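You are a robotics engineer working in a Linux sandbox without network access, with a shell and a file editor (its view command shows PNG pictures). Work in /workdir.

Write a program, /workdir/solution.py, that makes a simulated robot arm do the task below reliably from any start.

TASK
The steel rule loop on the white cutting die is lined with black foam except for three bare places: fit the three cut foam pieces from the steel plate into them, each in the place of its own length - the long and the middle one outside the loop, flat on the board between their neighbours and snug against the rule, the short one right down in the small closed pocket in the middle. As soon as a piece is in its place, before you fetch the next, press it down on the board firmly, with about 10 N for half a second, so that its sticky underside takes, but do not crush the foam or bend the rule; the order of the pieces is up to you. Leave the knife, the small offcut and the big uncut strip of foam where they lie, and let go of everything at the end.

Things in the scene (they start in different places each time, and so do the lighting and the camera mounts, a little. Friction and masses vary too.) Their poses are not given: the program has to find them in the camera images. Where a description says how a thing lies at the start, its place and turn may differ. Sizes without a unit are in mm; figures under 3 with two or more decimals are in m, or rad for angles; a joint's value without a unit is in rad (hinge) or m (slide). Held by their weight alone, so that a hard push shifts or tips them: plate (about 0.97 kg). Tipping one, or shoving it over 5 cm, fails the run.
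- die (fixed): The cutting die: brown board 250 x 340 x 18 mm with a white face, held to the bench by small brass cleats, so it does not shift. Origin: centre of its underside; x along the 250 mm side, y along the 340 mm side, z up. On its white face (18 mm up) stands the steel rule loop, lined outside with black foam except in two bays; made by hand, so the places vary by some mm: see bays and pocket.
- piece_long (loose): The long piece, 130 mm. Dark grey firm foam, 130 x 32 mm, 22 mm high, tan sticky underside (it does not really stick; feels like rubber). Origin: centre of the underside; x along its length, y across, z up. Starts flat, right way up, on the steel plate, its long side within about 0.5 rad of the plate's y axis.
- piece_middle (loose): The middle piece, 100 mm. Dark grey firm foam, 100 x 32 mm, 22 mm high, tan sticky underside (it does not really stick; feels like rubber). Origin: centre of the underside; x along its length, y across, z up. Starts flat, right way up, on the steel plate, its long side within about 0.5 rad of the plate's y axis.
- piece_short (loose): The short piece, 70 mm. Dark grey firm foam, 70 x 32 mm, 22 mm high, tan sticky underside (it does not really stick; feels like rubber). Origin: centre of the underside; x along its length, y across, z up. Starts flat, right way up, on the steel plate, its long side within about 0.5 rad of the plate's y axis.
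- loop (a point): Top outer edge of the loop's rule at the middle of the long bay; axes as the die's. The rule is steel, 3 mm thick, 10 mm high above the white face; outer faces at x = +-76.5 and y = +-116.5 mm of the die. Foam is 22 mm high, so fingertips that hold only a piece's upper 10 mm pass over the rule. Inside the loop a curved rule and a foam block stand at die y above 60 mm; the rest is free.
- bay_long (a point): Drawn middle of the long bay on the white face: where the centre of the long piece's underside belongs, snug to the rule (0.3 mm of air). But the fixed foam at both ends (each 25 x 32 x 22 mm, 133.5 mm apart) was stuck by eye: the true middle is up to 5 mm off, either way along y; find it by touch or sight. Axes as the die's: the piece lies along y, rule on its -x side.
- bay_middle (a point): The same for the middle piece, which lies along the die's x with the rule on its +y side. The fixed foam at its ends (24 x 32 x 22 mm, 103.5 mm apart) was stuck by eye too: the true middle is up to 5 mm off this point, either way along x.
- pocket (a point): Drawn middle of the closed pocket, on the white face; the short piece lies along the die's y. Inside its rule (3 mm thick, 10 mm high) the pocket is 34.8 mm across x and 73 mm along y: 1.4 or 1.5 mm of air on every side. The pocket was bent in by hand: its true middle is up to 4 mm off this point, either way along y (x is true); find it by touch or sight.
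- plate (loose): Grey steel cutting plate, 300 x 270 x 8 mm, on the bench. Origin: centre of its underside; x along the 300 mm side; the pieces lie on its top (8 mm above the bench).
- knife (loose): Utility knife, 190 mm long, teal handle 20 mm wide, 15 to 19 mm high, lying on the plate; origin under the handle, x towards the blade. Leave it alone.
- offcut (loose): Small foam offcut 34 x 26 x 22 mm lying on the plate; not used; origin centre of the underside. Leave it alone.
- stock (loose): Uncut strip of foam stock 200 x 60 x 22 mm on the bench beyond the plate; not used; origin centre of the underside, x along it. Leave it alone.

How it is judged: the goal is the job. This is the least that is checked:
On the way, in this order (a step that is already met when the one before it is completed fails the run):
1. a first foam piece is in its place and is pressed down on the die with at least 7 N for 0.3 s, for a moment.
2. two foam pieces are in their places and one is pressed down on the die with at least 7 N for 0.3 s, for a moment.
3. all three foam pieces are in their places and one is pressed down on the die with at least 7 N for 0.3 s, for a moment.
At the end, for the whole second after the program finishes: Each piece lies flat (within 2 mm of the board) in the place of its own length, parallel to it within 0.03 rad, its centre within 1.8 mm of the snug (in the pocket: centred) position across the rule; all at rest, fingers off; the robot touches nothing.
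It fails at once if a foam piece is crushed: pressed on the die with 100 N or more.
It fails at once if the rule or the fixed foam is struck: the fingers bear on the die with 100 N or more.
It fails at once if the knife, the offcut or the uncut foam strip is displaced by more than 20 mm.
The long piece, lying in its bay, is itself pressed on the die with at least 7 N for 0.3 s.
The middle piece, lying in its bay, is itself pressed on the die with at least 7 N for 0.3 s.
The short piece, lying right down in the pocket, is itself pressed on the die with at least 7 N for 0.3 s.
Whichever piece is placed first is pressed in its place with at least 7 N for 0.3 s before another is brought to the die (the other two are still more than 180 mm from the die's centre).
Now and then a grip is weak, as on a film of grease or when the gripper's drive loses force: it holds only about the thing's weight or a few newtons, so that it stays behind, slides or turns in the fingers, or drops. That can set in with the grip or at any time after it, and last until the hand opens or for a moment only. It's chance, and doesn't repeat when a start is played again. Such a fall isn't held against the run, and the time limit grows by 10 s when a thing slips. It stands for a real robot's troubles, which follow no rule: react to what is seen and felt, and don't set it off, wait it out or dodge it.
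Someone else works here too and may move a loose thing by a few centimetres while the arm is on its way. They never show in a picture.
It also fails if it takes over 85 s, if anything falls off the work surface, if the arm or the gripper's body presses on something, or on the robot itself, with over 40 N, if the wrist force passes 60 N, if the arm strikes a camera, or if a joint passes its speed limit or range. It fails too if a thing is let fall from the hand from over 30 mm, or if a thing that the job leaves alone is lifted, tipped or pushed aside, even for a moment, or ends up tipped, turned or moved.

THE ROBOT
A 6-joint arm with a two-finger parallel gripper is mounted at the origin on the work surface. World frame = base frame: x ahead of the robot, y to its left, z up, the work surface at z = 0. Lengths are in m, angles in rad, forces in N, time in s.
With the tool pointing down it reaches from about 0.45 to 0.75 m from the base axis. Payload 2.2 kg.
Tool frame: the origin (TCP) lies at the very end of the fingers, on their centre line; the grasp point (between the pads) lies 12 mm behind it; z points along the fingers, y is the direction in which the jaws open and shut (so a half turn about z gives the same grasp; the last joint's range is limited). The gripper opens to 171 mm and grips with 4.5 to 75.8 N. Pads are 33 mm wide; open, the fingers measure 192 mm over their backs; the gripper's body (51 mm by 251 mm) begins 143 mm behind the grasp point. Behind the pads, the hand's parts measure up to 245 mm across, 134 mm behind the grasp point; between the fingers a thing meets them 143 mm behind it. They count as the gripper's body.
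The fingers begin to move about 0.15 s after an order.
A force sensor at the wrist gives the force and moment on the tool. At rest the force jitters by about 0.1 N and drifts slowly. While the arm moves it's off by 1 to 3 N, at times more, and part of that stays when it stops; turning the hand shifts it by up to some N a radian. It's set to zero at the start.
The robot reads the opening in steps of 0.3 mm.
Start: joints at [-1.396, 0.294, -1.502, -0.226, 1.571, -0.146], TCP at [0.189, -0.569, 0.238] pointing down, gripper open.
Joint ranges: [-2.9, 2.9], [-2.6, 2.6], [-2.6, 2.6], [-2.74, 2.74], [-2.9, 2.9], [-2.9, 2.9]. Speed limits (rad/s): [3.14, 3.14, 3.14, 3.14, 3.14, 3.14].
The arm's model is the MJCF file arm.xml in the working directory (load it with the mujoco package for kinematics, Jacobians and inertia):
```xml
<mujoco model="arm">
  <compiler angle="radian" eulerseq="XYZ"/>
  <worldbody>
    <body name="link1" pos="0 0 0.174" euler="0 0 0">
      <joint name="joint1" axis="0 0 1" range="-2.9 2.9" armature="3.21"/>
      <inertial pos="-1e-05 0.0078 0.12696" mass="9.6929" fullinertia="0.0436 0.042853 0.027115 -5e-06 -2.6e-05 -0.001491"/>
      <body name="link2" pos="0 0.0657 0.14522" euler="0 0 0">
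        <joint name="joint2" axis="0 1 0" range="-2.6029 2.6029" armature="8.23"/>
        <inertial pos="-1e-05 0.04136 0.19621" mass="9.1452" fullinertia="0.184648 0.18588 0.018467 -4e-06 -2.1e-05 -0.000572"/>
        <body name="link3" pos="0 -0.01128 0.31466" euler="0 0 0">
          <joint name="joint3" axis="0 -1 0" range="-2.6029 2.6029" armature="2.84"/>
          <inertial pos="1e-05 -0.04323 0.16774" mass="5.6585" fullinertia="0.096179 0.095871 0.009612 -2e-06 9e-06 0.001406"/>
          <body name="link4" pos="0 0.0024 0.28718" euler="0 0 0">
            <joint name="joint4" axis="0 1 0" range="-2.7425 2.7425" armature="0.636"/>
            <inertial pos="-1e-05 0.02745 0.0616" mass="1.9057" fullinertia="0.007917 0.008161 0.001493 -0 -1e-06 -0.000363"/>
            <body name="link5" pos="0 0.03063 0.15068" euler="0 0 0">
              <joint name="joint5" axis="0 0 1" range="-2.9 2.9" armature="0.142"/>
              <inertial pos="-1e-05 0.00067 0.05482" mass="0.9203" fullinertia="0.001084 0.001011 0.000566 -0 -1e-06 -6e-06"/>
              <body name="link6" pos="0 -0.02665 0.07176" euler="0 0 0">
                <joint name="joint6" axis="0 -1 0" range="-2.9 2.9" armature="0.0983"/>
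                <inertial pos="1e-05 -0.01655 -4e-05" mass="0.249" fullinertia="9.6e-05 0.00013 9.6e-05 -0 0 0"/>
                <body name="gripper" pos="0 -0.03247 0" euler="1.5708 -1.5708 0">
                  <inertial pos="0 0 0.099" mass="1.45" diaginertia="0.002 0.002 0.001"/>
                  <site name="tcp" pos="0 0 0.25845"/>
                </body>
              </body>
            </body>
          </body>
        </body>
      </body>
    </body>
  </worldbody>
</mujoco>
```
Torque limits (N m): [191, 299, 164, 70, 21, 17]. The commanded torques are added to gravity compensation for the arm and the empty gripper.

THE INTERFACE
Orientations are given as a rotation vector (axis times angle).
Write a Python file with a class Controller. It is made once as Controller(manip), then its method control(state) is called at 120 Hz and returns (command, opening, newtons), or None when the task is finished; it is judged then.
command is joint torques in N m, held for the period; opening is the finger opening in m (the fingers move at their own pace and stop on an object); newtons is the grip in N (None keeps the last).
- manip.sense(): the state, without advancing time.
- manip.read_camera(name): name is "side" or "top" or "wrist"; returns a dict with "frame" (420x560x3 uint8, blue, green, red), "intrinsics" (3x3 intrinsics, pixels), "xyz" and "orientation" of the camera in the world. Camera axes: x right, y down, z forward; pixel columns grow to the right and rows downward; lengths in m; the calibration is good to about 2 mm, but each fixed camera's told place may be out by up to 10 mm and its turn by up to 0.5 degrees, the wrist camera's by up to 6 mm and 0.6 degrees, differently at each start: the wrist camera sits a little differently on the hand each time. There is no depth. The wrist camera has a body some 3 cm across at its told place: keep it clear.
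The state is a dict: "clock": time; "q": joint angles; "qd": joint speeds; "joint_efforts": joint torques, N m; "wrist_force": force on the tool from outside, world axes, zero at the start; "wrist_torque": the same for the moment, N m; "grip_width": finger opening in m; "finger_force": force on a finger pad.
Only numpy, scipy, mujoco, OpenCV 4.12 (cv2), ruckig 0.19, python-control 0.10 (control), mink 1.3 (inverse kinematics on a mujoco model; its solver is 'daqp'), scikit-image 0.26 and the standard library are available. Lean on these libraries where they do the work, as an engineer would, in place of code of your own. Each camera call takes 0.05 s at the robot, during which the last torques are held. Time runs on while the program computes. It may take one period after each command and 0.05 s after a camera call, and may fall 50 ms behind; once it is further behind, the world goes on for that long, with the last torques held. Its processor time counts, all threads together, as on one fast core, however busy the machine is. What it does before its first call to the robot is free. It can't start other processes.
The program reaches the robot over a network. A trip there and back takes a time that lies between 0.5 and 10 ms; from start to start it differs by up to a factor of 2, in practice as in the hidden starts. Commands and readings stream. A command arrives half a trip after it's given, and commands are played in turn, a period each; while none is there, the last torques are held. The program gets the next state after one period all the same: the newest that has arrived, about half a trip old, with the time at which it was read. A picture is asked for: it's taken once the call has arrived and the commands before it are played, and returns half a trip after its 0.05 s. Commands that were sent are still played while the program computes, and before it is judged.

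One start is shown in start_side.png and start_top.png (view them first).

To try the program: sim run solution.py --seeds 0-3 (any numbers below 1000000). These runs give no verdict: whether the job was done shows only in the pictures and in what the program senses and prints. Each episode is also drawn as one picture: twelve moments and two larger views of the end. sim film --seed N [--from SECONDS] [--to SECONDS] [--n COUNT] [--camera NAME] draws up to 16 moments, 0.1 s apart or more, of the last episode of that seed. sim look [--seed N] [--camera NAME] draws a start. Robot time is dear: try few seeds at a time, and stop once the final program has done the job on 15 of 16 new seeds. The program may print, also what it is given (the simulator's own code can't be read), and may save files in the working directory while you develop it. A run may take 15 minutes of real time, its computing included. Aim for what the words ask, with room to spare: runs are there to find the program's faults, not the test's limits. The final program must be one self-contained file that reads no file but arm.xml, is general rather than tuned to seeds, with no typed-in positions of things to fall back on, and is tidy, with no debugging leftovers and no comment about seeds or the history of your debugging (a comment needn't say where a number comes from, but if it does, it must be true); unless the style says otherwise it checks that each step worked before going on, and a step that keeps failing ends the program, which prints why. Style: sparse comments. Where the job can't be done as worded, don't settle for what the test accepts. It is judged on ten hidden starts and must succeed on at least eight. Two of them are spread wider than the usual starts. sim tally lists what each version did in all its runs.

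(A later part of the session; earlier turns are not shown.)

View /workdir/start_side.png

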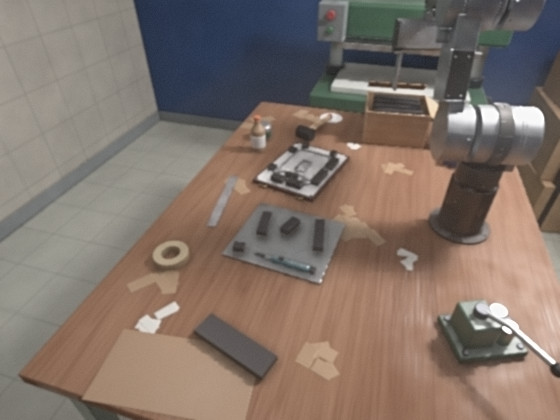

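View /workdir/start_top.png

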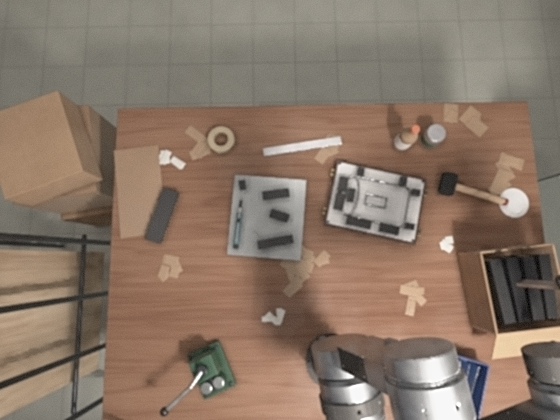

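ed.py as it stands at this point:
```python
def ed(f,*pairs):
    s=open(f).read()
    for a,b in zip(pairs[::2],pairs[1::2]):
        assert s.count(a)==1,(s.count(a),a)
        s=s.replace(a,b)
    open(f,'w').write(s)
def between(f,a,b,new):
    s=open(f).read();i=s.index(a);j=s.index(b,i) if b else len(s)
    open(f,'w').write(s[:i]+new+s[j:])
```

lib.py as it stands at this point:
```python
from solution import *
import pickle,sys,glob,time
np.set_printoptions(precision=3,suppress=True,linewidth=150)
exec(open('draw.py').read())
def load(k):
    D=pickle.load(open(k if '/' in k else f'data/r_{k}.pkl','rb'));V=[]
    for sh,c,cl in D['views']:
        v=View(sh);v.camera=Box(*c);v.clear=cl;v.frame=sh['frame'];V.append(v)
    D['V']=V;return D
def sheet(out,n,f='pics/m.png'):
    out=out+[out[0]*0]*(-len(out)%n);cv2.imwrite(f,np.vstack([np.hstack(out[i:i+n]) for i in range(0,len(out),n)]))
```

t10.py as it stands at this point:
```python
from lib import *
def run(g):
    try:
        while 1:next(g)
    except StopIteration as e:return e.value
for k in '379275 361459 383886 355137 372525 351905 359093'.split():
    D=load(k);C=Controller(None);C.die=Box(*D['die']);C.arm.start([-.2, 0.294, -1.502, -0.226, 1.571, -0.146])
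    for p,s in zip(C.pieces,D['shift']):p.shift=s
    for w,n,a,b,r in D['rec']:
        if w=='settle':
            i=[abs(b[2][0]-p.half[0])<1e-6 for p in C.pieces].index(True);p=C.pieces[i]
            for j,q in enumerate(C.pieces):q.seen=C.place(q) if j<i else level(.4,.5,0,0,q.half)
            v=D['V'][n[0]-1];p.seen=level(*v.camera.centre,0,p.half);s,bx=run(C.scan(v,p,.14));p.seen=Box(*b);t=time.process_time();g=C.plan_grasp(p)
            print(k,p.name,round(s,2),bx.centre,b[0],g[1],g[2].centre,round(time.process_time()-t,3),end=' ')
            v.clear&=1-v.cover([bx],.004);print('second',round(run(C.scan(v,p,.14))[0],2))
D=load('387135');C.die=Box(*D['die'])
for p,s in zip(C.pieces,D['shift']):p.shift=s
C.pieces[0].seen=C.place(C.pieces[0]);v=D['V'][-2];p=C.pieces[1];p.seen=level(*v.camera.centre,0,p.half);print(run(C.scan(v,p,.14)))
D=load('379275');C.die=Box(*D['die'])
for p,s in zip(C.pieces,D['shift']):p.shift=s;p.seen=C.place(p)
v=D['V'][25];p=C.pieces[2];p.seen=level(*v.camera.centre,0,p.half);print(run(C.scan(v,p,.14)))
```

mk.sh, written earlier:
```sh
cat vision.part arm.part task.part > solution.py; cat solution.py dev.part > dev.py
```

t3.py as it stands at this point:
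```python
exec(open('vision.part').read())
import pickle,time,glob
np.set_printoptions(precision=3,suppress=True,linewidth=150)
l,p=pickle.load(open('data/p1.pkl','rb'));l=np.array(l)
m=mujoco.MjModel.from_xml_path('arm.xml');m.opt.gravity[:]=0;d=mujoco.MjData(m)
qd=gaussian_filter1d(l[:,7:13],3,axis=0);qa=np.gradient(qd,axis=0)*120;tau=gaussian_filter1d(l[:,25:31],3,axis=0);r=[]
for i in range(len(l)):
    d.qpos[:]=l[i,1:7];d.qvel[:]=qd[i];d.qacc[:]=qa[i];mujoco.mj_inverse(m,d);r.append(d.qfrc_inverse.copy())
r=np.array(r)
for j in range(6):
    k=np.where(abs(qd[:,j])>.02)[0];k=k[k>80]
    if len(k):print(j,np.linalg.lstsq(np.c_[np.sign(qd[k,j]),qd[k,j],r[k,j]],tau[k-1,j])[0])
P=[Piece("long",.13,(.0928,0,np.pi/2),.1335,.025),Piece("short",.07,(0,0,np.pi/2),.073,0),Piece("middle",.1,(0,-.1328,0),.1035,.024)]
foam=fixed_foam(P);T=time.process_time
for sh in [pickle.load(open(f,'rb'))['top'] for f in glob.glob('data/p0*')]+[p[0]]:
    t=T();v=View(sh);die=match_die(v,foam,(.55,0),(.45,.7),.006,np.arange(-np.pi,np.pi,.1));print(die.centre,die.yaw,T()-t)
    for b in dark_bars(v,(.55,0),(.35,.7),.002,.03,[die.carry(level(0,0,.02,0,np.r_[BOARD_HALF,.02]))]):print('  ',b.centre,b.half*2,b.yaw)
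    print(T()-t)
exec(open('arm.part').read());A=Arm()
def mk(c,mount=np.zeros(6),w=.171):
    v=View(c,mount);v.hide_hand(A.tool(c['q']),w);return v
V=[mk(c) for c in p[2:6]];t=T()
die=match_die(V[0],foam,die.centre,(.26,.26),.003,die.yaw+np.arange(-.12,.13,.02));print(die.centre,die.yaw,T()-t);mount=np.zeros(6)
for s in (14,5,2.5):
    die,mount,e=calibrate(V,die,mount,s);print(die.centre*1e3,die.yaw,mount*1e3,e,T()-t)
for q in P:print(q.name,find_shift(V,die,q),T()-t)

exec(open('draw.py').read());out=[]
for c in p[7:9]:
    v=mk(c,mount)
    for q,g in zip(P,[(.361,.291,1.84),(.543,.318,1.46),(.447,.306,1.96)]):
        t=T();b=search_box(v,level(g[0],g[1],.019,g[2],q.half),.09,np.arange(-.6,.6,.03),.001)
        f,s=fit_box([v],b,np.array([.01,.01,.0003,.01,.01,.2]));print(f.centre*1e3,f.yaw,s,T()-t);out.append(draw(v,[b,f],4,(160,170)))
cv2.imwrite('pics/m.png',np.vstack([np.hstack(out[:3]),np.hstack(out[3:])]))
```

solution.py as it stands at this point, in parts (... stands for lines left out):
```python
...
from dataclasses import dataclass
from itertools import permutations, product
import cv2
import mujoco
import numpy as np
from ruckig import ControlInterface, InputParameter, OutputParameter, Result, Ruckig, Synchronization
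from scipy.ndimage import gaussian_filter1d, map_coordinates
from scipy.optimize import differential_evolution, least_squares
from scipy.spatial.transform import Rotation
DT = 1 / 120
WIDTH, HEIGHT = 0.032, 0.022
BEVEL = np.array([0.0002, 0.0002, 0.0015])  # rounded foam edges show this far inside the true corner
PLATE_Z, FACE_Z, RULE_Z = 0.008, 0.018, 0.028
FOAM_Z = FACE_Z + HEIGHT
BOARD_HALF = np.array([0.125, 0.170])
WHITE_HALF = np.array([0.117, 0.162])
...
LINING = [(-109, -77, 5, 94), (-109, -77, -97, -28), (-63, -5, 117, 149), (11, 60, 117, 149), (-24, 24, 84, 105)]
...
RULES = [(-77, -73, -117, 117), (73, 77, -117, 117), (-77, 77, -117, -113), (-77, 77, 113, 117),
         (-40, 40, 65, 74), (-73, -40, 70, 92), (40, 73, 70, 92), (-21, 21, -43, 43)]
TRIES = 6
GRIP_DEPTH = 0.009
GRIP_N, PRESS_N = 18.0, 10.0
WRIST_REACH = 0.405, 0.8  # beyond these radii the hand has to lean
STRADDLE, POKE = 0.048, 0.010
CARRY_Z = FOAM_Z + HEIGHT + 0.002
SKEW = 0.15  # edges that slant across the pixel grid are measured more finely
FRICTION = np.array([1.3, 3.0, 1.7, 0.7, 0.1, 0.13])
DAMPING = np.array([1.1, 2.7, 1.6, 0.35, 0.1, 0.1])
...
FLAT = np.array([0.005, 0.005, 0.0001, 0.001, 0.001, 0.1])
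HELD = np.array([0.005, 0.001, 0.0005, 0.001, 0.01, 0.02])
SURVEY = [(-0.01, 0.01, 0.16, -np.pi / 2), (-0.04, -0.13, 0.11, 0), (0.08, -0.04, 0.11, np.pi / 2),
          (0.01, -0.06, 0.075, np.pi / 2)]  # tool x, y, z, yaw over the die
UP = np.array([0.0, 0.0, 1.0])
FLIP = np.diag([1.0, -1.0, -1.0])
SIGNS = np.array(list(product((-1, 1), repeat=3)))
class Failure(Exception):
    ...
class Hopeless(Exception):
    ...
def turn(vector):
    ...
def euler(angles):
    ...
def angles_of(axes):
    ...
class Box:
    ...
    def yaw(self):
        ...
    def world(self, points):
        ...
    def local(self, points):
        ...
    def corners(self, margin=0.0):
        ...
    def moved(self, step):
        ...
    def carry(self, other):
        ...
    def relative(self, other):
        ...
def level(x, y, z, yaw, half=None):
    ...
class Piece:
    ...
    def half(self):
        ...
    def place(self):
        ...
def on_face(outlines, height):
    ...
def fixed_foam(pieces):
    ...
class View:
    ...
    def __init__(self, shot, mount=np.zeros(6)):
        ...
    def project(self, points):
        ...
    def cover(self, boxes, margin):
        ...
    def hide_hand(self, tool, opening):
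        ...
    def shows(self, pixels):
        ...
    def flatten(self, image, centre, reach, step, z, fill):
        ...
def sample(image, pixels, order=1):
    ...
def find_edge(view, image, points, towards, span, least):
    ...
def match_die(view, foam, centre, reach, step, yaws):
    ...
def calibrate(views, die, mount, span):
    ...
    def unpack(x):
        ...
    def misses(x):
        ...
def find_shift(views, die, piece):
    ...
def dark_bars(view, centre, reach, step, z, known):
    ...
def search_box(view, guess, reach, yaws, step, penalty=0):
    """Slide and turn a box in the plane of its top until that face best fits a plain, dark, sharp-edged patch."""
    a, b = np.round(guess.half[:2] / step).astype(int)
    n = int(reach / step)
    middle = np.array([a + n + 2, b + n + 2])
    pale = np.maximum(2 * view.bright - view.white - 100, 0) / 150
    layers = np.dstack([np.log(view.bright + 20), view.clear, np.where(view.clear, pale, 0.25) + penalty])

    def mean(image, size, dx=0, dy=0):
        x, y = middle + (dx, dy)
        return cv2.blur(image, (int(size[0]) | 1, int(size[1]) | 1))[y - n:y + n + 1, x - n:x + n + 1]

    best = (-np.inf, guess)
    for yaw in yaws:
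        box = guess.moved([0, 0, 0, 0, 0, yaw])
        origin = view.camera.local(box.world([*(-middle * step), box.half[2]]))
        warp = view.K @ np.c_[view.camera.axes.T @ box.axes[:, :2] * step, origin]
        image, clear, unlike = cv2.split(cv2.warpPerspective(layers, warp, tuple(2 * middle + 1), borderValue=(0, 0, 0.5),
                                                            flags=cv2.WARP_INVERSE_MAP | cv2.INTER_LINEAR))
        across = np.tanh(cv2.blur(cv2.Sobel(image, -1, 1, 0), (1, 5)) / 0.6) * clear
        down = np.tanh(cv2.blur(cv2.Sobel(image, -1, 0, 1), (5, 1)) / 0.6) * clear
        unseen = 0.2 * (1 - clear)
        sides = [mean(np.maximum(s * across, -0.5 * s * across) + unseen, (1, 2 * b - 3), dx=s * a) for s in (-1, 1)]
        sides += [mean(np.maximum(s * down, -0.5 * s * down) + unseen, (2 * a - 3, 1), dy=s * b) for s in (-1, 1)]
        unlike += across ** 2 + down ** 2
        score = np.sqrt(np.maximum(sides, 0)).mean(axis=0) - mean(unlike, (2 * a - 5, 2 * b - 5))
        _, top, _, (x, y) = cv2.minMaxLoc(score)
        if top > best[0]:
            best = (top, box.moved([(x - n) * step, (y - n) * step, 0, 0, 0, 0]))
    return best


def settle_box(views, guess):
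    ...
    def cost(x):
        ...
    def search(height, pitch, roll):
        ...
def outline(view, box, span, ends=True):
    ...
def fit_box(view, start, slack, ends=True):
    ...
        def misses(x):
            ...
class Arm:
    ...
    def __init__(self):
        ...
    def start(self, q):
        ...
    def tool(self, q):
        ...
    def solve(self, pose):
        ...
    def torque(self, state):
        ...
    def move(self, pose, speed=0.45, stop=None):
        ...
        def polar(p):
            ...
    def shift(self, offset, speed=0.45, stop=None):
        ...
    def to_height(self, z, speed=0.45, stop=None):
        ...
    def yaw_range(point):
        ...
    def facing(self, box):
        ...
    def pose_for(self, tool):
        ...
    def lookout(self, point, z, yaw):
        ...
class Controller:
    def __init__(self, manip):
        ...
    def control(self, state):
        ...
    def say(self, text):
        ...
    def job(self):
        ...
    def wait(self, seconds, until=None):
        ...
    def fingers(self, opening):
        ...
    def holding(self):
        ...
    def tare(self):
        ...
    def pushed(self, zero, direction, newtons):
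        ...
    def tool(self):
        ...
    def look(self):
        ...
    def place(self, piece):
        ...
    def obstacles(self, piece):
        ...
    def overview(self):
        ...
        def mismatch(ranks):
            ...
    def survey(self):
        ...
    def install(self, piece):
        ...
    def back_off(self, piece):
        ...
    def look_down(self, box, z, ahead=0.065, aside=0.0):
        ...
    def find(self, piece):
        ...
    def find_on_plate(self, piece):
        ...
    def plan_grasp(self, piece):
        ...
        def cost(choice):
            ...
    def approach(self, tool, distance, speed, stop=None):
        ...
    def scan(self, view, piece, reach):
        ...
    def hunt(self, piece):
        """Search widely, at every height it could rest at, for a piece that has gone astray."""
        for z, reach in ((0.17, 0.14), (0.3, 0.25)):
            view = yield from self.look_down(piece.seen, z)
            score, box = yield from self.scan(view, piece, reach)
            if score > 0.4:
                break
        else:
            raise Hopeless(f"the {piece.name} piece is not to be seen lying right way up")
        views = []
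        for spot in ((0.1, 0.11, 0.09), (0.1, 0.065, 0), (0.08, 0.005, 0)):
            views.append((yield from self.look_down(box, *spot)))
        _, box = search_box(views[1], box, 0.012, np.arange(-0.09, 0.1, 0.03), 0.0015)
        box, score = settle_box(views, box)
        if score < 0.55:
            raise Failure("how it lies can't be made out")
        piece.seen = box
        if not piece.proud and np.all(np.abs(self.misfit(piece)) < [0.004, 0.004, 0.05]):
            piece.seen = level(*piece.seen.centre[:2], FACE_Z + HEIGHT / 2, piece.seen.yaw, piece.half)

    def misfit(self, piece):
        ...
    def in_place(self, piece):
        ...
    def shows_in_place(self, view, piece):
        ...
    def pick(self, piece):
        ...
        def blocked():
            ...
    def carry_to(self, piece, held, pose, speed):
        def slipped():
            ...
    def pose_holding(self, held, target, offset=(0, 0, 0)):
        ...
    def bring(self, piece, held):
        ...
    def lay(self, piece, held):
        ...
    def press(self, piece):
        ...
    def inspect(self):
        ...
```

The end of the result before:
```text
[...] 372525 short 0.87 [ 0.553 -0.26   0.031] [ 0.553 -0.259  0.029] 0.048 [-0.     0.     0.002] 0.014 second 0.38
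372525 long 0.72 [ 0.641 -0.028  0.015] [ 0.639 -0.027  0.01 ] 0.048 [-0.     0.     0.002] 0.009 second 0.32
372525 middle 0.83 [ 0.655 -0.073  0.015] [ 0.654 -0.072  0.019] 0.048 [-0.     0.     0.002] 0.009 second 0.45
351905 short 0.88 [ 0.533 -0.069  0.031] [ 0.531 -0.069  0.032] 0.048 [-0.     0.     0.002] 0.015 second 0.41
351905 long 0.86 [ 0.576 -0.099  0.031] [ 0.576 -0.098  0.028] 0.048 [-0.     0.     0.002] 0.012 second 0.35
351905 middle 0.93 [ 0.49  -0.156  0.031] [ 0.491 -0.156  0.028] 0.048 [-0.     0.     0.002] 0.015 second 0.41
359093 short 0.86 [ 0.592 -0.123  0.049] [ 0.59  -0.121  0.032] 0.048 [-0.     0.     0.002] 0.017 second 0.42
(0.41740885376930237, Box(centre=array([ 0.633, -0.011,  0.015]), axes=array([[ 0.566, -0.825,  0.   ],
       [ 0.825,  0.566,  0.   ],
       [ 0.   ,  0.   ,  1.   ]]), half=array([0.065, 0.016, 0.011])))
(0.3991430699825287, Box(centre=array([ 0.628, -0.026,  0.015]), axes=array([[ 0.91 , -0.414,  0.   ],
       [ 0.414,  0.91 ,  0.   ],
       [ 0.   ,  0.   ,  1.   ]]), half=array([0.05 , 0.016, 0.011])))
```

```bash
cd /workdir; sed -i 's/if score > 0.4:/if score > 0.35:/' task.part; sh mk.sh; sed -n '/^class Controller/,$p' solution.py; awk 'length>120' solution.py; wc -l solution.py
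```

```text
class Controller:
    def __init__(self, manip):
        cv2.setNumThreads(1)
        self.manip, self.arm = manip, Arm()
        self.pieces = [Piece("short", 0.070, (0, 0, np.pi / 2), 0.073, 0),
                       Piece("long", 0.130, (0.0928, 0, np.pi / 2), 0.1335, 0.025),
                       Piece("middle", 0.100, (0, -0.1328, 0), 0.1035, 0.024)]
        self.state = self.die = None
        self.mount, self.force = np.zeros(6), np.zeros(3)
        self.opening = STRADDLE
        self.script = self.job()

    def control(self, state):
        if self.state is None:
            self.arm.start(state["q"])
        self.state = state
        self.force += 0.35 * (state["wrist_force"] - self.force)
        try:
            next(self.script)
            return self.arm.torque(self.state), self.opening, GRIP_N
        except StopIteration:
            self.say("done: all three pieces are in place and pressed")
        except (Failure, Hopeless) as why:
            self.say(f"stopped: {why}")
        return None

    def say(self, text):
        print(f"{self.state['clock']:5.1f} s  {text}")

    def job(self):
        self.overview()
        yield
        yield from self.survey()
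        for piece in self.pieces:
            yield from self.install(piece)
        yield from self.inspect()

    def wait(self, seconds, until=None):
        for _ in range(round(seconds / DT)):
            if until and until():
                return True
            yield
        return False

    def fingers(self, opening):
        self.opening = opening
        if not (yield from self.wait(2, lambda: abs(self.state["grip_width"] - opening) < 0.002)):
            raise Failure("the fingers are blocked")

    def holding(self):
        return self.opening == 0 and self.state["grip_width"] > 0.018

    def tare(self):
        yield from self.wait(0.1)
        readings = []
        for _ in range(12):
            readings.append(self.state["wrist_force"])
            yield
        return np.mean(readings, axis=0)

    def pushed(self, zero, direction, newtons):
        return lambda: (self.force - zero) @ direction > newtons

    def tool(self):
        return self.arm.tool(self.state["q"])

    def look(self):
        yield from self.wait(0.2)
        view = View(self.manip.read_camera("wrist"), self.mount)
        self.state = self.manip.sense()
        view.hide_hand(self.tool(), self.state["grip_width"])
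        yield
        return view

    def place(self, piece):
        return self.die.carry(piece.place())

    def obstacles(self, piece):
        return ([self.die.carry(box) for box in fixed_foam(self.pieces)]
                + [other.seen for other in self.pieces if other is not piece])

    def overview(self):
        view = View(self.manip.read_camera("top"))
        workspace = (0.55, 0), (0.45, 0.75)
        self.die = match_die(view, fixed_foam(self.pieces), *workspace, 0.006, np.arange(-np.pi, np.pi, 0.1))
        board = self.die.carry(level(0, 0, FOAM_Z / 2, 0, np.r_[BOARD_HALF, FOAM_Z / 2]))
        bars = dark_bars(view, *workspace, 0.002, PLATE_Z + HEIGHT, [board])[:10]
        if len(bars) < 3:
            raise Failure("the three pieces are not in the top picture")

        def mismatch(ranks):
            sizes = sum(np.abs(bars[rank].half - piece.half - [0.003, 0.005, 0]) @ [1, 0.4, 0]
                        for rank, piece in zip(ranks, self.pieces))
            spread = np.linalg.norm(np.ptp([bars[rank].centre for rank in ranks], axis=0))
            return sizes + 0.001 * sum(ranks) + 0.3 * max(0.25, spread)

        for piece, rank in zip(self.pieces, min(permutations(range(len(bars)), 3), key=mismatch)):
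            piece.seen = Box(bars[rank].centre, bars[rank].axes, piece.half)

    def survey(self):
        views = []
        frame = self.die if abs(self.die.yaw) < np.pi / 2 else self.die.moved([0, 0, 0, 0, 0, np.pi])
        for lift in (0, 0.04):
            for x, y, z, yaw in SURVEY:
                yield from self.arm.move(self.arm.lookout(frame.world([x, y, 0]), z + lift, frame.yaw + yaw + SKEW))
                views.append((yield from self.look()))
            self.die = match_die(views[0], fixed_foam(self.pieces), self.die.centre, (0.26, 0.26), 0.003,
                                 self.die.yaw + np.arange(-0.12, 0.13, 0.02))
            for span in (14, 5, 2.5):
                yield from self.wait(0.03)
                self.die, self.mount, error = calibrate(views, self.die, self.mount, span)
            if error < 0.0004:
                break
        else:
            raise Failure("the views of the die disagree")
        for piece in self.pieces:
            piece.shift = find_shift(views, self.die, piece)
            yield
        self.say(f"die fitted to {1000 * error:.2f} mm; places off their drawing by "
                 + ", ".join(f"{1000 * piece.shift:.1f}" for piece in self.pieces) + " mm")

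    def install(self, piece):
        for _ in range(TRIES):
            try:
                yield from self.find(piece)
                if piece.proud or not self.in_place(piece):
                    held = yield from self.pick(piece)
                    held = yield from self.bring(piece, held)
                    yield from self.lay(piece, held)
                yield from self.press(piece)
                return
            except Failure as why:
                self.say(f"{piece.name} piece: {why}")
                yield from self.back_off(piece)
        raise Failure(f"the {piece.name} piece could not be fitted in {TRIES} tries")

    def back_off(self, piece):
        self.arm.push = None
        zero = yield from self.tare()
        if self.holding():
            yield from self.arm.to_height(0.01, 0.025, self.pushed(zero, UP, 4))
            piece.seen = level(*self.arm.pose[:4], piece.half)
        self.opening = max(self.opening, WIDTH + 0.007)
        yield from self.wait(0.5, lambda: self.state["grip_width"] > WIDTH + 0.005)
        yield from self.arm.to_height(max(self.arm.pose[2], CARRY_Z + 0.02))
        self.opening = STRADDLE

    def look_down(self, box, z, ahead=0.065, aside=0.0):
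        frame = self.arm.facing(level(*box.centre, box.yaw + SKEW))
        pose = self.arm.pose_for(Box(frame.world([-ahead, aside, 0]), frame.axes @ FLIP))
        yield from self.arm.move(self.arm.lookout(pose[:2], z, pose[3]))
        return (yield from self.look())

    def find(self, piece):
        """Locate a piece, ending with the open fingers just above it."""
        if piece.astray or not (yield from self.find_on_plate(piece)):
            piece.astray = True
            yield from self.hunt(piece)
        yield from self.approach(self.plan_grasp(piece)[0], 0.04 if piece.astray else 0.028, 0.4)
        box, rating = fit_box((yield from self.look()), piece.seen, FLAT)
        if rating < 0.3:
            raise Failure("it has moved")
        if np.linalg.norm(box.centre - piece.seen.centre) > 0.001:
            piece.seen = box

    def find_on_plate(self, piece):
        guess = level(*piece.seen.centre[:2], PLATE_Z + HEIGHT / 2, piece.seen.yaw, piece.half)
        for _ in range(3):
            view = yield from self.look_down(guess, 0.1)
            _, box = search_box(view, guess, 0.07, np.arange(-0.6, 0.61, 0.03), 0.001)
            yield from self.wait(0.03)
            box, rating = fit_box(view, box, FLAT)
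            if np.linalg.norm(box.centre - guess.centre) < 0.025 or not 0.35 < rating < 0.9:
                break
            guess = box
        if rating > 0.58:
            piece.seen = box
        return rating > 0.58

    def plan_grasp(self, piece):
        """The tool's pose and opening, and the piece's pose in it: as deep and central as there is room for."""
        box = self.arm.facing(piece.seen)
        board = level(0, 0, 0, 0, np.r_[BOARD_HALF, FACE_Z])
        obstacles = self.obstacles(piece) + [self.die.carry(part) for part in [board] + on_face(RULES, RULE_Z - FACE_Z)]
        obstacles = [other for other in obstacles if np.all(np.abs(other.local(box.centre)) < other.half + 0.09)]

        def cost(choice):
            x, depth, opening = choice
            sweep = np.linspace(WIDTH / 2, opening / 2 + 0.0105, 5)
            grid = np.meshgrid(x + np.linspace(-0.0165, 0.0165, 7), np.r_[sweep, -sweep], np.array([0, 0.015]) - depth)
            points = box.world(np.reshape(grid, (3, -1)).T + UP * HEIGHT / 2)
            overlap = max([0] + [(other.half + 0.002 - np.abs(other.local(points))).min(axis=1).max()
                                 for other in obstacles])
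            return 40 * overlap + abs(x) - 5 * depth - opening

        x, depth, opening = min(product(np.linspace(-1, 1, 11) * (piece.length / 2 - 0.008),
                                        (GRIP_DEPTH, 0.005), (STRADDLE, 0.039)), key=cost)
        point = box.world([x, 0, HEIGHT / 2 - depth])
        wrist = point + 0.33 * box.axes[:, 2]
        radius = np.hypot(*wrist[:2])
        lean = turn(np.cross(UP, wrist) / radius * (np.clip(radius, *WRIST_REACH) - radius) / 0.28)
        return Box(point, lean @ box.axes @ FLIP), opening, Box(np.array([-x, 0, HEIGHT / 2 - depth]), FLIP, piece.half)

    def approach(self, tool, distance, speed, stop=None):
        return self.arm.move(self.arm.pose_for(tool.moved([0, 0, -distance, 0, 0, 0])), speed, stop)

    def scan(self, view, piece, reach):
        """Best match for a piece: first with the edges of all other foam blanked out, then finely with them."""
        known, clear = self.obstacles(piece), view.clear
        tops = view.cover([Box(box.world(UP * box.half), box.axes, box.half * [1, 1, 0]) for box in known], -0.003)
        view.clear = clear & ((1 - view.cover(known, 0.002)) | tops)
        heights = np.array([PLATE_Z / 2, FACE_Z + 0.002, FOAM_Z - 0.002]) + HEIGHT / 2
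        found = []
        for z, yaws in product(heights, np.linspace(0, np.pi, 81, endpoint=False).reshape(-1, 3)):
            guess = level(*piece.seen.centre[:2], z, 0, piece.half)
            found.append(search_box(view, guess, reach, yaws, 0.002, np.float32(0.3) * tops))
            yield
        _, rough = max(found, key=lambda match: match[0])
        view.clear = clear
        return max((search_box(view, level(*rough.centre[:2], z, rough.yaw, piece.half), 0.03,
                               np.arange(-0.12, 0.13, 0.03), 0.0015, np.float32(0.3) * tops) for z in heights),
                   key=lambda match: match[0])

    def hunt(self, piece):
        """Search widely, at every height it could rest at, for a piece that has gone astray."""
        for z, reach in ((0.17, 0.14), (0.3, 0.25)):
            view = yield from self.look_down(piece.seen, z)
            score, box = yield from self.scan(view, piece, reach)
            if score > 0.35:
                break
        else:
            raise Hopeless(f"the {piece.name} piece is not to be seen lying right way up")
        views = []
        for spot in ((0.1, 0.11, 0.09), (0.1, 0.065, 0), (0.08, 0.005, 0)):
            views.append((yield from self.look_down(box, *spot)))
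        _, box = search_box(views[1], box, 0.012, np.arange(-0.09, 0.1, 0.03), 0.0015)
        box, score = settle_box(views, box)
        if score < 0.55:
            raise Failure("how it lies can't be made out")
        piece.seen = box
        if not piece.proud and np.all(np.abs(self.misfit(piece)) < [0.004, 0.004, 0.05]):
            piece.seen = level(*piece.seen.centre[:2], FACE_Z + HEIGHT / 2, piece.seen.yaw, piece.half)

    def misfit(self, piece):
        off = self.place(piece).relative(piece.seen)
        return np.r_[off.centre[:2], (off.yaw + np.pi / 2) % np.pi - np.pi / 2]

    def in_place(self, piece):
        across, yaw = (0.0013, 0.02) if piece.block else (0.002, 0.027)
        return np.all(np.abs(self.misfit(piece)) < [0.006, across, yaw])

    def shows_in_place(self, view, piece):
        piece.seen, rating = fit_box(view, self.place(piece), FLAT, ends=False)
        top = view.project(piece.seen.world(np.linspace([-0.8, 0, 1], [0.8, 0, 1], 15) * piece.half))
        dark = np.median(sample(view.bright, top)) < 0.7 * np.percentile(view.white[::4, ::4], 97)
        return dark and (rating > 0.5 or not piece.block) and self.in_place(piece)

    def pick(self, piece):
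        tool, opening, held = self.plan_grasp(piece)
        yield from self.fingers(opening)
        zero = yield from self.tare()

        def blocked():
            return np.linalg.norm(self.force - zero) > 6

        if ((yield from self.approach(tool, 0.012, 0.03 if piece.astray else 0.1, blocked))
                or (yield from self.approach(tool, 0, 0.02 if piece.astray else 0.03, blocked))):
            raise Failure("the fingers met something on the way down")
        while piece.astray and self.opening > WIDTH - 0.004:
            if np.linalg.norm(self.force - zero) > 15:
                raise Failure("a finger met something as it closed")
            self.opening -= 0.025 * DT
            yield
        self.opening = 0
        yield from self.wait(0.8, lambda: self.state["finger_force"] > 0.8 * GRIP_N)
        yield from self.wait(0.08)
        width = self.state["grip_width"]
        if abs(width - WIDTH) > 0.004:
            yield from self.fingers(opening)
            piece.astray = True
            raise Failure("it lies on its side" if abs(width - HEIGHT) < 0.003
                          else f"the fingers closed to {1000 * width:.0f} mm")
        lifted = self.arm.pose.copy()
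        lifted[2] = max(CARRY_Z, lifted[2] + 0.03)
        yield from self.carry_to(piece, held, lifted, 0.2)
        if self.state["finger_force"] < GRIP_N / 2:
            raise Failure("the grip is too weak to carry it")
        piece.astray, piece.proud = True, False
        return held

    def carry_to(self, piece, held, pose, speed):
        def slipped():
            piece.seen = self.tool().carry(held)
            return self.state["grip_width"] < WIDTH - 0.005

        if (yield from self.arm.move(pose, speed, slipped)) or slipped():
            self.opening = STRADDLE
            raise Failure("it slipped out of the fingers")

    def pose_holding(self, held, target, offset=(0, 0, 0)):
        axes = target.axes @ held.axes.T
        return self.arm.pose_for(Box(target.centre + offset - axes @ held.centre, axes))

    def bring(self, piece, held):
        """Carry the piece to the die and measure, against the white face, how it sits in the fingers."""
        place = self.place(piece)
        offset = UP * (CARRY_Z - held.centre[2] - place.centre[2]) + (0.042 * place.axes[:, 1] if piece.block else 0)
        yield from self.carry_to(piece, held, self.pose_holding(held, self.arm.facing(place), offset), 0.4)
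        view = yield from self.look()
        tool = self.tool()
        _, box = search_box(view, tool.carry(held), 0.03, [0], 0.001)
        box = tool.carry(Box(np.r_[tool.local(box.centre)[0], held.centre[1:]], FLIP, piece.half))
        box, rating = fit_box(view, box, HELD)
        if rating > 0.55 and abs(tool.local(box.centre)[0] - held.centre[0]) > 0.001:
            held.centre[0] = tool.local(box.centre)[0]
        return held

    def lay(self, piece, held):
        place = self.place(piece)
        target, outward = self.arm.facing(place), -place.axes[:, 1]
        lip = HEIGHT if piece.block else RULE_Z - FACE_Z
        for along in (0, 0.002, -0.002, 0.004, -0.004):
            offset = along * place.axes[:, 0] + (0.0015 * outward if piece.block else 0)
            seat = self.pose_holding(held, target, offset)
            yield from self.carry_to(piece, held, self.pose_holding(held, target, offset + UP * (lip + 0.009)), 0.2)
            zero = yield from self.tare()
            touched = yield from self.arm.to_height(seat[2] + 0.001, 0.03, self.pushed(zero, UP, 3))
            if self.arm.pose[2] - seat[2] < lip - 0.004:
                break
            self.say(f"{piece.name} piece: caught on the edge of its place")
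            yield from self.arm.shift(0.005 * UP, 0.1)
        else:
            raise Failure("it does not go into its place")
        piece.shift += along
        if touched:
            yield from self.arm.shift(0.002 * UP, 0.03)
        if piece.block:
            zero = yield from self.tare()
            yield from self.arm.shift(-0.003 * outward, 0.005, self.pushed(zero, outward, 1.5))
            self.arm.push = 0
        yield from self.arm.shift(-0.0025 * UP, 0.006, self.pushed(zero, UP, 2.5))
        self.arm.push = 0
        yield from self.carry_to(piece, held, self.arm.pose, 0.1)
        yield from self.fingers(STRADDLE)
        self.arm.push = None
        yield from self.arm.move(np.r_[self.arm.pose[:2], FOAM_Z + 0.014, self.arm.pose[3] + SKEW, 0, 0], 0.15)
        if not self.shows_in_place((yield from self.look()), piece):
            raise Failure("it does not lie right in its place")

    def press(self, piece):
        box = self.arm.facing(level(*piece.seen.centre[:2], FOAM_Z + 0.014, piece.seen.yaw))
        self.opening = POKE
        yield from self.arm.move(self.arm.pose_for(Box(box.centre, box.axes @ FLIP)), 0.1)
        yield from self.fingers(POKE)
        zero = yield from self.tare()
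        if not (yield from self.arm.to_height(FOAM_Z + 0.0015, 0.025, self.pushed(zero, UP, 4))):
            yield from self.arm.to_height(FOAM_Z - 0.004, 0.008, self.pushed(zero, UP, 3))
        pressed, self.arm.push = [], 0
        for _ in range(360):
            newtons = (self.force - zero)[2]
            pressed = pressed + [newtons] if -1.5 < newtons - PRESS_N < 2.5 else []
            if len(pressed) * DT > 0.55 or self.tool().centre[2] < FOAM_Z - 0.005:
                break
            if abs(newtons - PRESS_N - 0.5) > 1.2:  # a dead band, or joint friction makes the force hunt
                self.arm.push = min(self.arm.push + 8 * DT * (PRESS_N - newtons), 30)
            yield
        proud = self.tool().centre[2] - FOAM_Z
        self.arm.push = None
        yield from self.arm.to_height(CARRY_Z, 0.2)
        self.opening = STRADDLE
        if len(pressed) * DT < 0.5 or not -0.003 < proud < 0.001:
            piece.astray = piece.proud = True
            raise Failure(f"the press did not take ({newtons:.1f} N, top {1000 * proud:+.1f} mm)")
        self.say(f"{piece.name} piece pressed with {np.mean(pressed):.1f} N, top {1000 * proud:+.1f} mm")

    def inspect(self):
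        for _ in range(2):
            view = yield from self.look_down(self.die.moved([0.03, -0.05, 0, 0, 0, 0]), 0.12)
            wrong = [piece for piece in self.pieces if not self.shows_in_place(view, piece)]
            for piece in self.pieces:
                _, across, yaw = 1000 * self.misfit(piece)
                self.say(f"{piece.name} piece lies {across:+.1f} mm across and {yaw:+.0f} mrad off its place")
            if not wrong:
                return
            for piece in wrong:
                piece.astray = True
                yield from self.install(piece)
        raise Failure("a piece keeps showing out of place")
    image, corner = view.flatten(np.where(view.clear, view.white, np.float32(bench)), centre, reach, step, RULE_Z, bench)
        image, clear, unlike = cv2.split(cv2.warpPerspective(layers, warp, tuple(2 * middle + 1), borderValue=(0, 0, 0.5),
878 solution.py
```

```bash
cd /workdir; python - <<'E'
from ed import *
ed('task.part','if rating < 0.3:','if rating < (0.3 if piece.astray else 0.48):','0.02 if piece.astray else 0.03, blocked','0.022, blocked',
'''            touched = yield from self.arm.to_height(seat[2] + 0.001, 0.03, self.pushed(zero, UP, 3))
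''','''            touched = yield from self.carry_to(piece, held, self.pose_holding(held, target, offset + UP * 0.001),
                                               0.03, self.pushed(zero, UP, 3))
''','''held, pose, speed):
''','''held, pose, speed, stop=lambda: False):
''','''        if (yield from self.arm.move(pose, speed, slipped)) or slipped():
            self.opening = STRADDLE
            raise Failure("it slipped out of the fingers")
''','''        stopped = yield from self.arm.move(pose, speed, lambda: slipped() or stop())
        if slipped():
            self.opening = STRADDLE
            raise Failure("it slipped out of the fingers")
        return stopped
''','''        def slipped():
            piece.seen = self.tool().carry(held)
            return self.state["grip_width"] < WIDTH - 0.005
''','''        def slipped():
            if self.state["grip_width"] < WIDTH - 0.005:
                return True
            piece.seen = self.tool().carry(held)
            return False
''','''        yield from self.carry_to(piece, held, self.arm.pose, 0.1)
''','')
ed('vision.part','''    image, corner = view.flatten(np.where(view.clear, view.white, np.float32(bench)), centre,''','''    white = np.where(view.clear, view.white, np.float32(bench))
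    image, corner = view.flatten(white, centre,''')
between('vision.part','        image, clear, unlike =','        across =','''        image, clear, unlike = cv2.split(cv2.warpPerspective(
            layers, warp, tuple(2 * middle + 1), flags=cv2.WARP_INVERSE_MAP | cv2.INTER_LINEAR,
            borderValue=(0, 0, 0.5)))
''')
E
sh mk.sh; sim run solution.py --seeds 100-105 > v1.txt; cat v1.txt
```

```text
seed 100: ran (64.36 s, 0.47 s of it while the program computed)
  peaks (forces smoothed over 0.04 s; joint_speed as a share of its limit): {'wrist_N': 12.3, 'joint_speed': 0.69}
  printed:
      6.2 s  die fitted to 0.13 mm; places off their drawing by -2.0, -0.3, 4.1 mm
     15.9 s  short piece: it does not lie right in its place
     25.3 s  short piece pressed with 11.0 N, top +0.0 mm
     30.4 s  long piece: the grip is too weak to carry it
     47.5 s  long piece pressed with 11.2 N, top +0.1 mm
     62.1 s  middle piece pressed with 11.1 N, top +0.0 mm
     63.1 s  short piece lies +0.8 mm across and +3 mrad off its place
     63.1 s  long piece lies +0.3 mm across and -0 mrad off its place
     63.1 s  middle piece lies +0.4 mm across and -1 mrad off its place
     63.1 s  done: all three pieces are in place and pressed
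seed 101: ran (57.41 s, 0.17 s of it while the program computed)
  peaks (forces smoothed over 0.04 s; joint_speed as a share of its limit): {'wrist_N': 12.46, 'joint_speed': 0.65}
  printed:
      6.0 s  die fitted to 0.14 mm; places off their drawing by 1.3, 3.1, -0.8 mm
     11.0 s  short piece: the grip is too weak to carry it
     26.4 s  short piece pressed with 11.3 N, top +0.0 mm
     40.5 s  long piece pressed with 11.3 N, top +0.1 mm
     55.2 s  middle piece pressed with 11.3 N, top +0.1 mm
     56.1 s  short piece lies +0.7 mm across and +2 mrad off its place
     56.1 s  long piece lies +0.3 mm across and -0 mrad off its place
     56.1 s  middle piece lies +0.5 mm across and +0 mrad off its place
     56.1 s  done: all three pieces are in place and pressed
seed 102: ran (59.88 s, 0.28 s of it while the program computed)
  peaks (forces smoothed over 0.04 s; joint_speed as a share of its limit): {'wrist_N': 21.47, 'joint_speed': 0.67}
  printed:
      6.2 s  die fitted to 0.13 mm; places off their drawing by -1.6, -1.3, 1.2 mm
     11.5 s  short piece: the grip is too weak to carry it
     27.4 s  short piece pressed with 10.8 N, top +0.1 mm
     42.5 s  long piece pressed with 11.1 N, top +0.1 mm
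     57.7 s  middle piece pressed with 10.7 N, top +0.1 mm
     58.6 s  short piece lies +0.4 mm across and +4 mrad off its place
     58.6 s  long piece lies +0.5 mm across and +1 mrad off its place
     58.6 s  middle piece lies +0.5 mm across and -2 mrad off its place
     58.6 s  done: all three pieces are in place and pressed
seed 103: ran (51.54 s, 0.18 s of it while the program computed)
  peaks (forces smoothed over 0.04 s; joint_speed as a share of its limit): {'wrist_N': 12.78, 'joint_speed': 0.65}
  printed:
      6.2 s  die fitted to 0.13 mm; places off their drawing by 2.1, -4.6, 1.3 mm
     19.8 s  short piece pressed with 10.9 N, top +0.0 mm
     34.2 s  long piece pressed with 11.5 N, top +0.1 mm
     49.3 s  middle piece pressed with 11.2 N, top +0.1 mm
     50.2 s  short piece lies +0.6 mm across and -17 mrad off its place
     50.2 s  long piece lies +0.2 mm across and +0 mrad off its place
     50.2 s  middle piece lies +0.4 mm across and +1 mrad off its place
     50.2 s  done: all three pieces are in place and pressed
seed 104: stopped at 95.01 s: out of time (95.01 s, 1.04 s of it while the program computed)
  peaks (forces smoothed over 0.04 s; joint_speed as a share of its limit): {'wrist_N': 12.47, 'joint_speed': 0.69}
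  printed:
      6.5 s  die fitted to 0.12 mm; places off their drawing by 0.2, 1.6, -0.7 mm
     16.5 s  short piece: it does not lie right in its place
     26.0 s  short piece pressed with 10.1 N, top +0.0 mm
     40.3 s  long piece pressed with 11.2 N, top +0.0 mm
     55.1 s  middle piece pressed with 10.9 N, top +0.0 mm
     56.1 s  short piece lies -0.2 mm across and -1 mrad off its place
     56.1 s  long piece lies +0.3 mm across and +0 mrad off its place
     56.1 s  middle piece lies +0.4 mm across and -1 mrad off its place
     73.7 s  middle piece pressed with 10.8 N, top +0.0 mm
     74.7 s  short piece lies -0.2 mm across and +1 mrad off its place
     74.7 s  long piece lies +0.3 mm across and -0 mrad off its place
     74.7 s  middle piece lies +0.4 mm across and -2 mrad off its place
     83.8 s  middle piece: it slipped out of the fingers
seed 105: ran (51.75 s, 0.26 s of it while the program computed)
  peaks (forces smoothed over 0.04 s; joint_speed as a share of its limit): {'wrist_N': 12.42, 'joint_speed': 0.68}
  printed:
      6.1 s  die fitted to 0.14 mm; places off their drawing by 2.0, -3.6, 0.1 mm
     20.0 s  short piece pressed with 10.9 N, top +0.0 mm
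     34.8 s  long piece pressed with 11.4 N, top +0.0 mm
     49.5 s  middle piece pressed with 11.6 N, top +0.0 mm
     50.5 s  short piece lies +0.8 mm across and -1 mrad off its place
     50.5 s  long piece lies +0.5 mm across and -0 mrad off its place
     50.5 s  middle piece lies +0.5 mm across and +0 mrad off its place
     50.5 s  done: all three pieces are in place and pressed
seed 100 drawn, picture: /workdir/pics/film_31_100.png
seed 101 drawn, picture: /workdir/pics/film_31_101.png
seed 102 drawn, picture: /workdir/pics/film_31_102.png
seed 103 drawn, picture: /workdir/pics/film_31_103.png
seed 104 drawn, picture: /workdir/pics/film_31_104.png
seed 105 drawn, picture: /workdir/pics/film_31_105.png
6 run
```

```bash
cd /workdir; (cat dev.py; cat <<'E'
_D=Controller
class Controller(_D):
    def shows_in_place(s,v,p):
        r=super().shows_in_place(v,p); print('   check',p.name,r,(s.misfit(p)*1e3).round(1)); return True
E
) > chk.py; sim run chk.py --seeds 104 | tee o1.txt | grep -v "fit find\|bring"; K=$(grep -o 'key [0-9]*' o1.txt | cut -c5-); python - $K <<'E'
from lib import *
D=load(sys.argv[1]);R=[r for r in D['rec'] if r[0]=='shows_in_place']
sheet([draw(D['V'][n[-1]],[Box(*a),Box(*b)],6,(130,130)) for w,n,a,b,r in [R[0],R[3],R[5]]]+[cv2.resize(D['V'][-1].frame[:,70:490],(780,780))],2)
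E
```

View /workdir/pics/m.png

```text
seed 104: ran (51.3 s, 0.16 s of it while the program computed)
  peaks (forces smoothed over 0.04 s; joint_speed as a share of its limit): {'wrist_N': 12.25, 'joint_speed': 0.69}
  printed:
      6.4 s  die fitted to 0.11 mm; places off their drawing by 0.2, 1.5, -0.7 mm
          fit shows_in_place [478.8 -76.   29. ] [1.048 0.    0.   ] 0.93
       check short True [ 0.  -0.9  1.1]
     19.9 s  short piece pressed with 9.6 N, top +0.0 mm
          fit shows_in_place [ 558.8 -120.7   29. ] [ 1.047 -0.    -0.   ] 1.0
       check long True [-0.   0.3  0.4]
     34.4 s  long piece pressed with 11.1 N, top +0.1 mm
          fit shows_in_place [ 411.  -190.1   29. ] [-0.523 -0.     0.   ] 0.93
       check middle True [-0.   0.2  0.4]
     49.0 s  middle piece pressed with 11.1 N, top +0.0 mm
          fit shows_in_place [478.2 -75.6  29. ] [1.048 0.    0.   ] 0.89
       check short True [ 0.  -0.2  1.5]
          fit shows_in_place [ 558.7 -120.7   29. ] [ 1.047 -0.     0.   ] 0.98
       check long True [ 0.   0.3 -0.3]
          fit shows_in_place [ 411.1 -190.    29. ] [-0.525  0.    -0.   ] 0.84
       check middle False [ 0.   0.4 -0.9]
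     50.0 s  short piece lies -0.2 mm across and +2 mrad off its place
     50.0 s  long piece lies +0.3 mm across and -0 mrad off its place
     50.0 s  middle piece lies +0.4 mm across and -1 mrad off its place
     50.0 s  done: all three pieces are in place and pressed
    key 354036 mount [ 1.3 -4.   1.7 -1.4 -5.5 -2.2] die [ 0.478 -0.076  0.   ] -0.52
seed 104 drawn, picture: /workdir/pics/film_32_104.png
1 run
```

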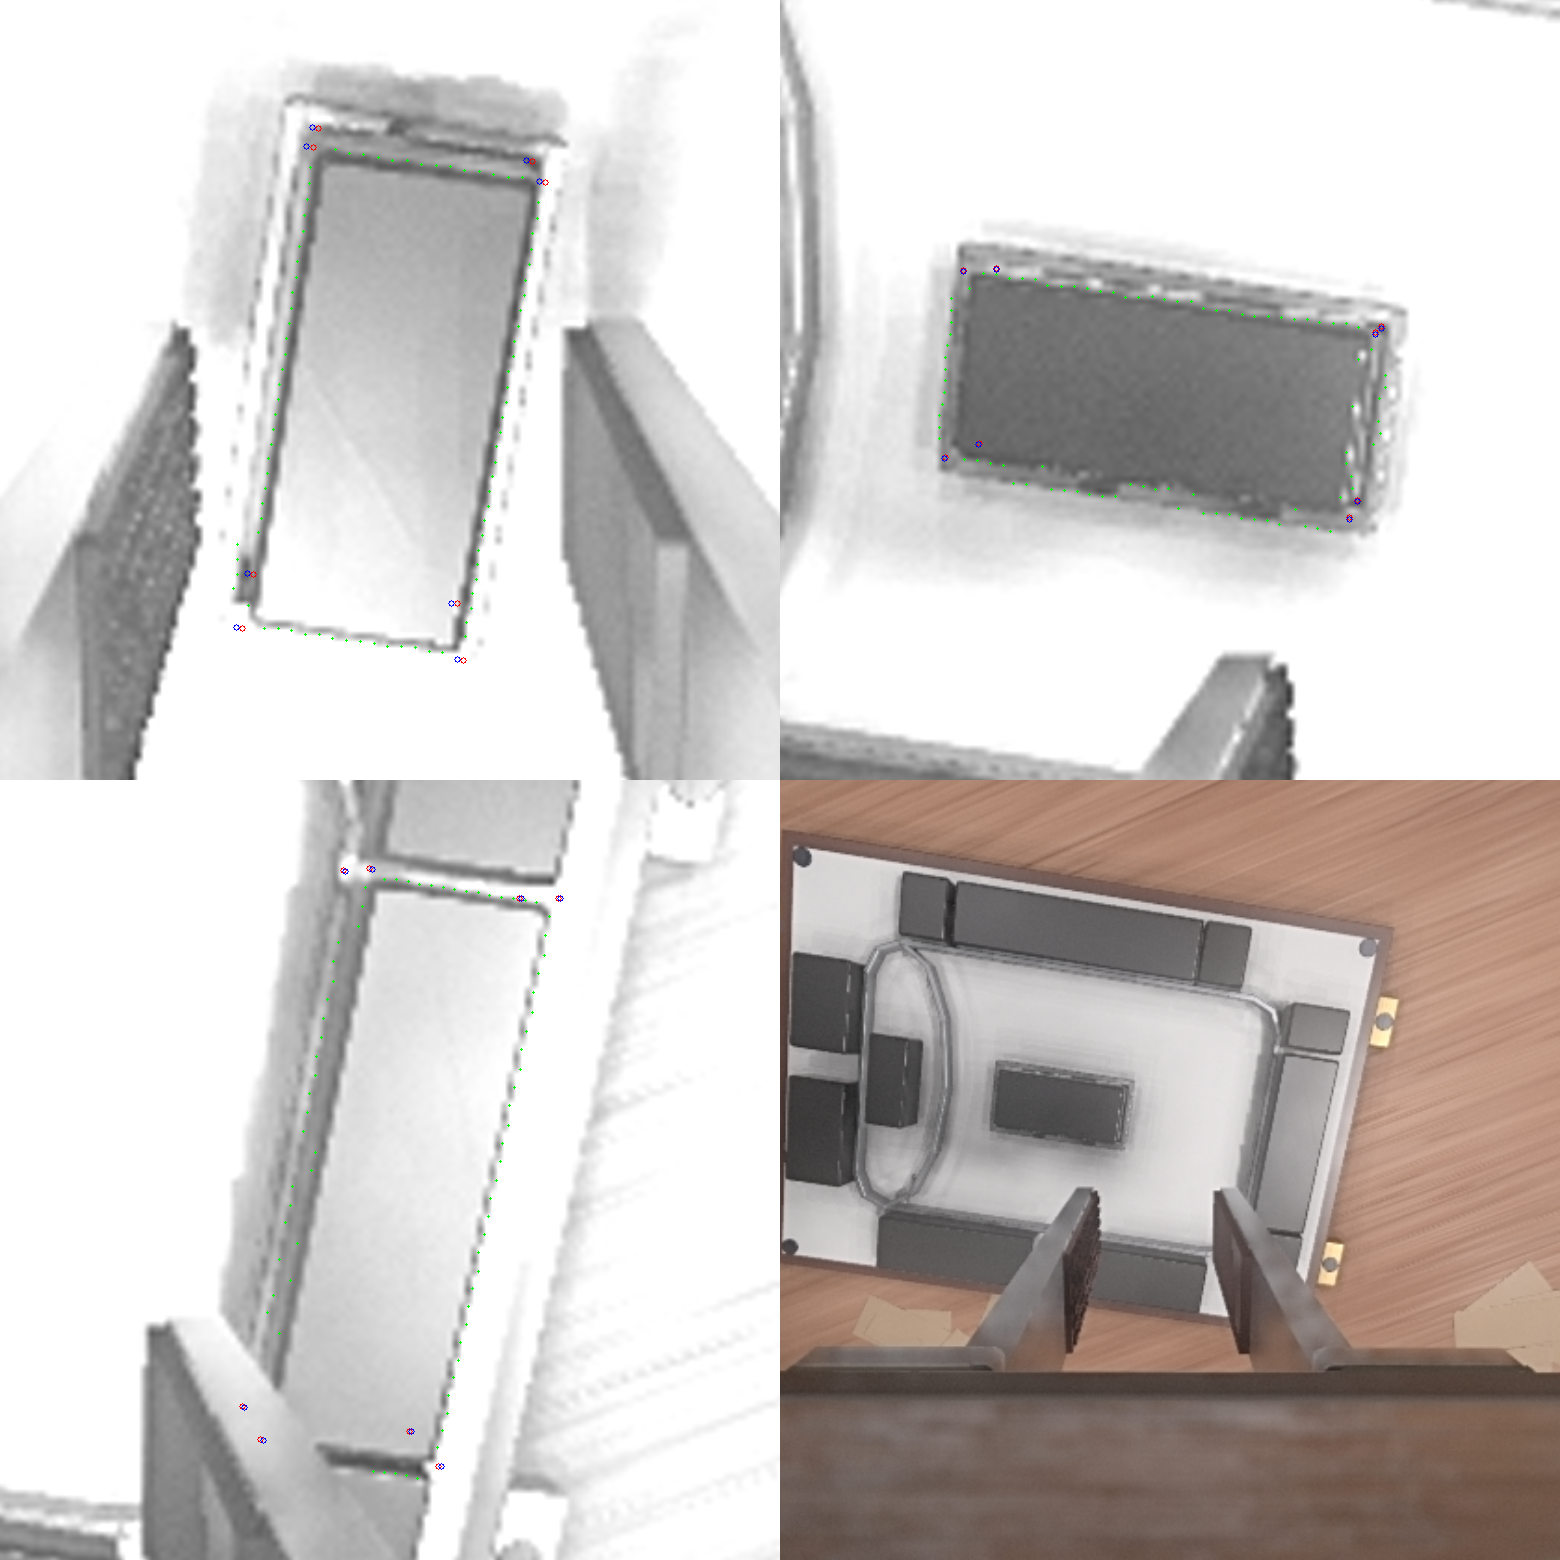

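```bash
cd /workdir; python - <<'E'
from ed import *
between('task.part','    def shows_in_place','    def pick','''    def shows_in_place(self, view, piece):
        piece.seen, rating = fit_box(view, self.place(piece), FLAT, ends=False)
        return (rating > 0.5 or not piece.block) and self.in_place(piece)

    def confirm(self, view, piece):
        """Glare or shadow can spoil one picture, so a doubt gets a second look from another spot."""
        return (self.shows_in_place(view, piece)
                or self.shows_in_place((yield from self.look_down(self.place(piece), 0.08)), piece))

''')
between('task.part','    def inspect',None,'''    def inspect(self):
        view = yield from self.look_down(self.die.moved([0.03, -0.05, 0, 0, 0, 0]), 0.12)
        for piece in self.pieces:
            if not (yield from self.confirm(view, piece)):
                self.say(f"{piece.name} piece: no longer right in its place")
                yield from self.install(piece)
            _, across, yaw = 1000 * self.misfit(piece)
            self.say(f"{piece.name} piece lies {across:+.1f} mm across and {yaw:+.0f} mrad off its place")
''')
ed('task.part','''        if not self.shows_in_place((yield from self.look()), piece):
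''','''        view = yield from self.look()
        if not (yield from self.confirm(view, piece)):
''')
ed('vision.part','pale = np.maximum(2 * view.bright - view.white - 100, 0) / 150','pale = np.maximum(view.bright - view.white - 12, 0) / 100 + np.maximum(view.bright - 120, 0) / 200')
E
sh mk.sh; python t10.py | cut -c1-130 | awk '{print $1,$2,$3,$4,$5,$6,$NF}' | paste - -; cat > t11.py <<'E'
from lib import *
rng=np.random.default_rng(0);E=[]
for f in glob.glob('data/r_*'):
    D=load(f)
    for w,n,a,b,r in D['rec']:
        if w=='find_on_plate' and r>.6:
            b=Box(*b);v=D['V'][n[0]];s,bx=search_box(v,b.moved([*rng.uniform(-.05,.05,2),0,0,0,rng.uniform(-.4,.4)]),.07,np.arange(-.6,.61,.03),.001);bx,r=fit_box(v,bx,FLAT);E.append((np.linalg.norm(bx.centre-b.centre)*1e3,s,r))
E=np.array(E);print(len(E),E.min(0),E.max(0))
E
python t11.py
```

```text
379275 short 0.69 [0.584 0.013 0.049] 0.3	379275 long 0.76 [ 0.661 -0.097 0.4
379275 middle 0.4 [ 0.632 -0.047 0.47	379275 middle 0.39 [ 0.635 -0.048 0.47
361459 short 0.71 [ 0.558 -0.044 0.3	361459 long 0.51 [ 0.595 -0.028 0.25
361459 middle 0.59 [ 0.604 -0.005 0.29	383886 short 0.76 [0.487 0.057 0.049] 0.33
355137 short 0.95 [ 0.619 -0.071 0.55	355137 long 0.91 [0.44 0.283 0.015] 0.53
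355137 middle 0.93 [0.528 0.143 0.015] 0.42	372525 short 0.95 [ 0.553 -0.26 0.38
372525 long 0.78 [ 0.641 -0.028 0.32	372525 middle 0.83 [ 0.655 -0.073 0.39
351905 short 0.88 [ 0.533 -0.069 0.42	351905 long 0.87 [ 0.576 -0.099 0.36
351905 middle 0.93 [ 0.49 -0.156 0.48	359093 short 0.86 [ 0.592 -0.123 0.43
(0.41839656233787537, Box(centre=array([ 0.633, -0.011, 0.015]), axes=array([[ ],	[ 0.825, 0.566, 0. ],  ],
[ 0. , 0. , 1. 0.011])))	(0.39919039607048035, Box(centre=array([ 0.628, -0.026, 0.015]), axes=array([[ ],
[ 0.414, 0.91 , 0. ], ],	[ 0. , 0. , 1. 0.011])))
39 [0.001 0.851 0.75 ] [0.027 0.958 1.   ]
```

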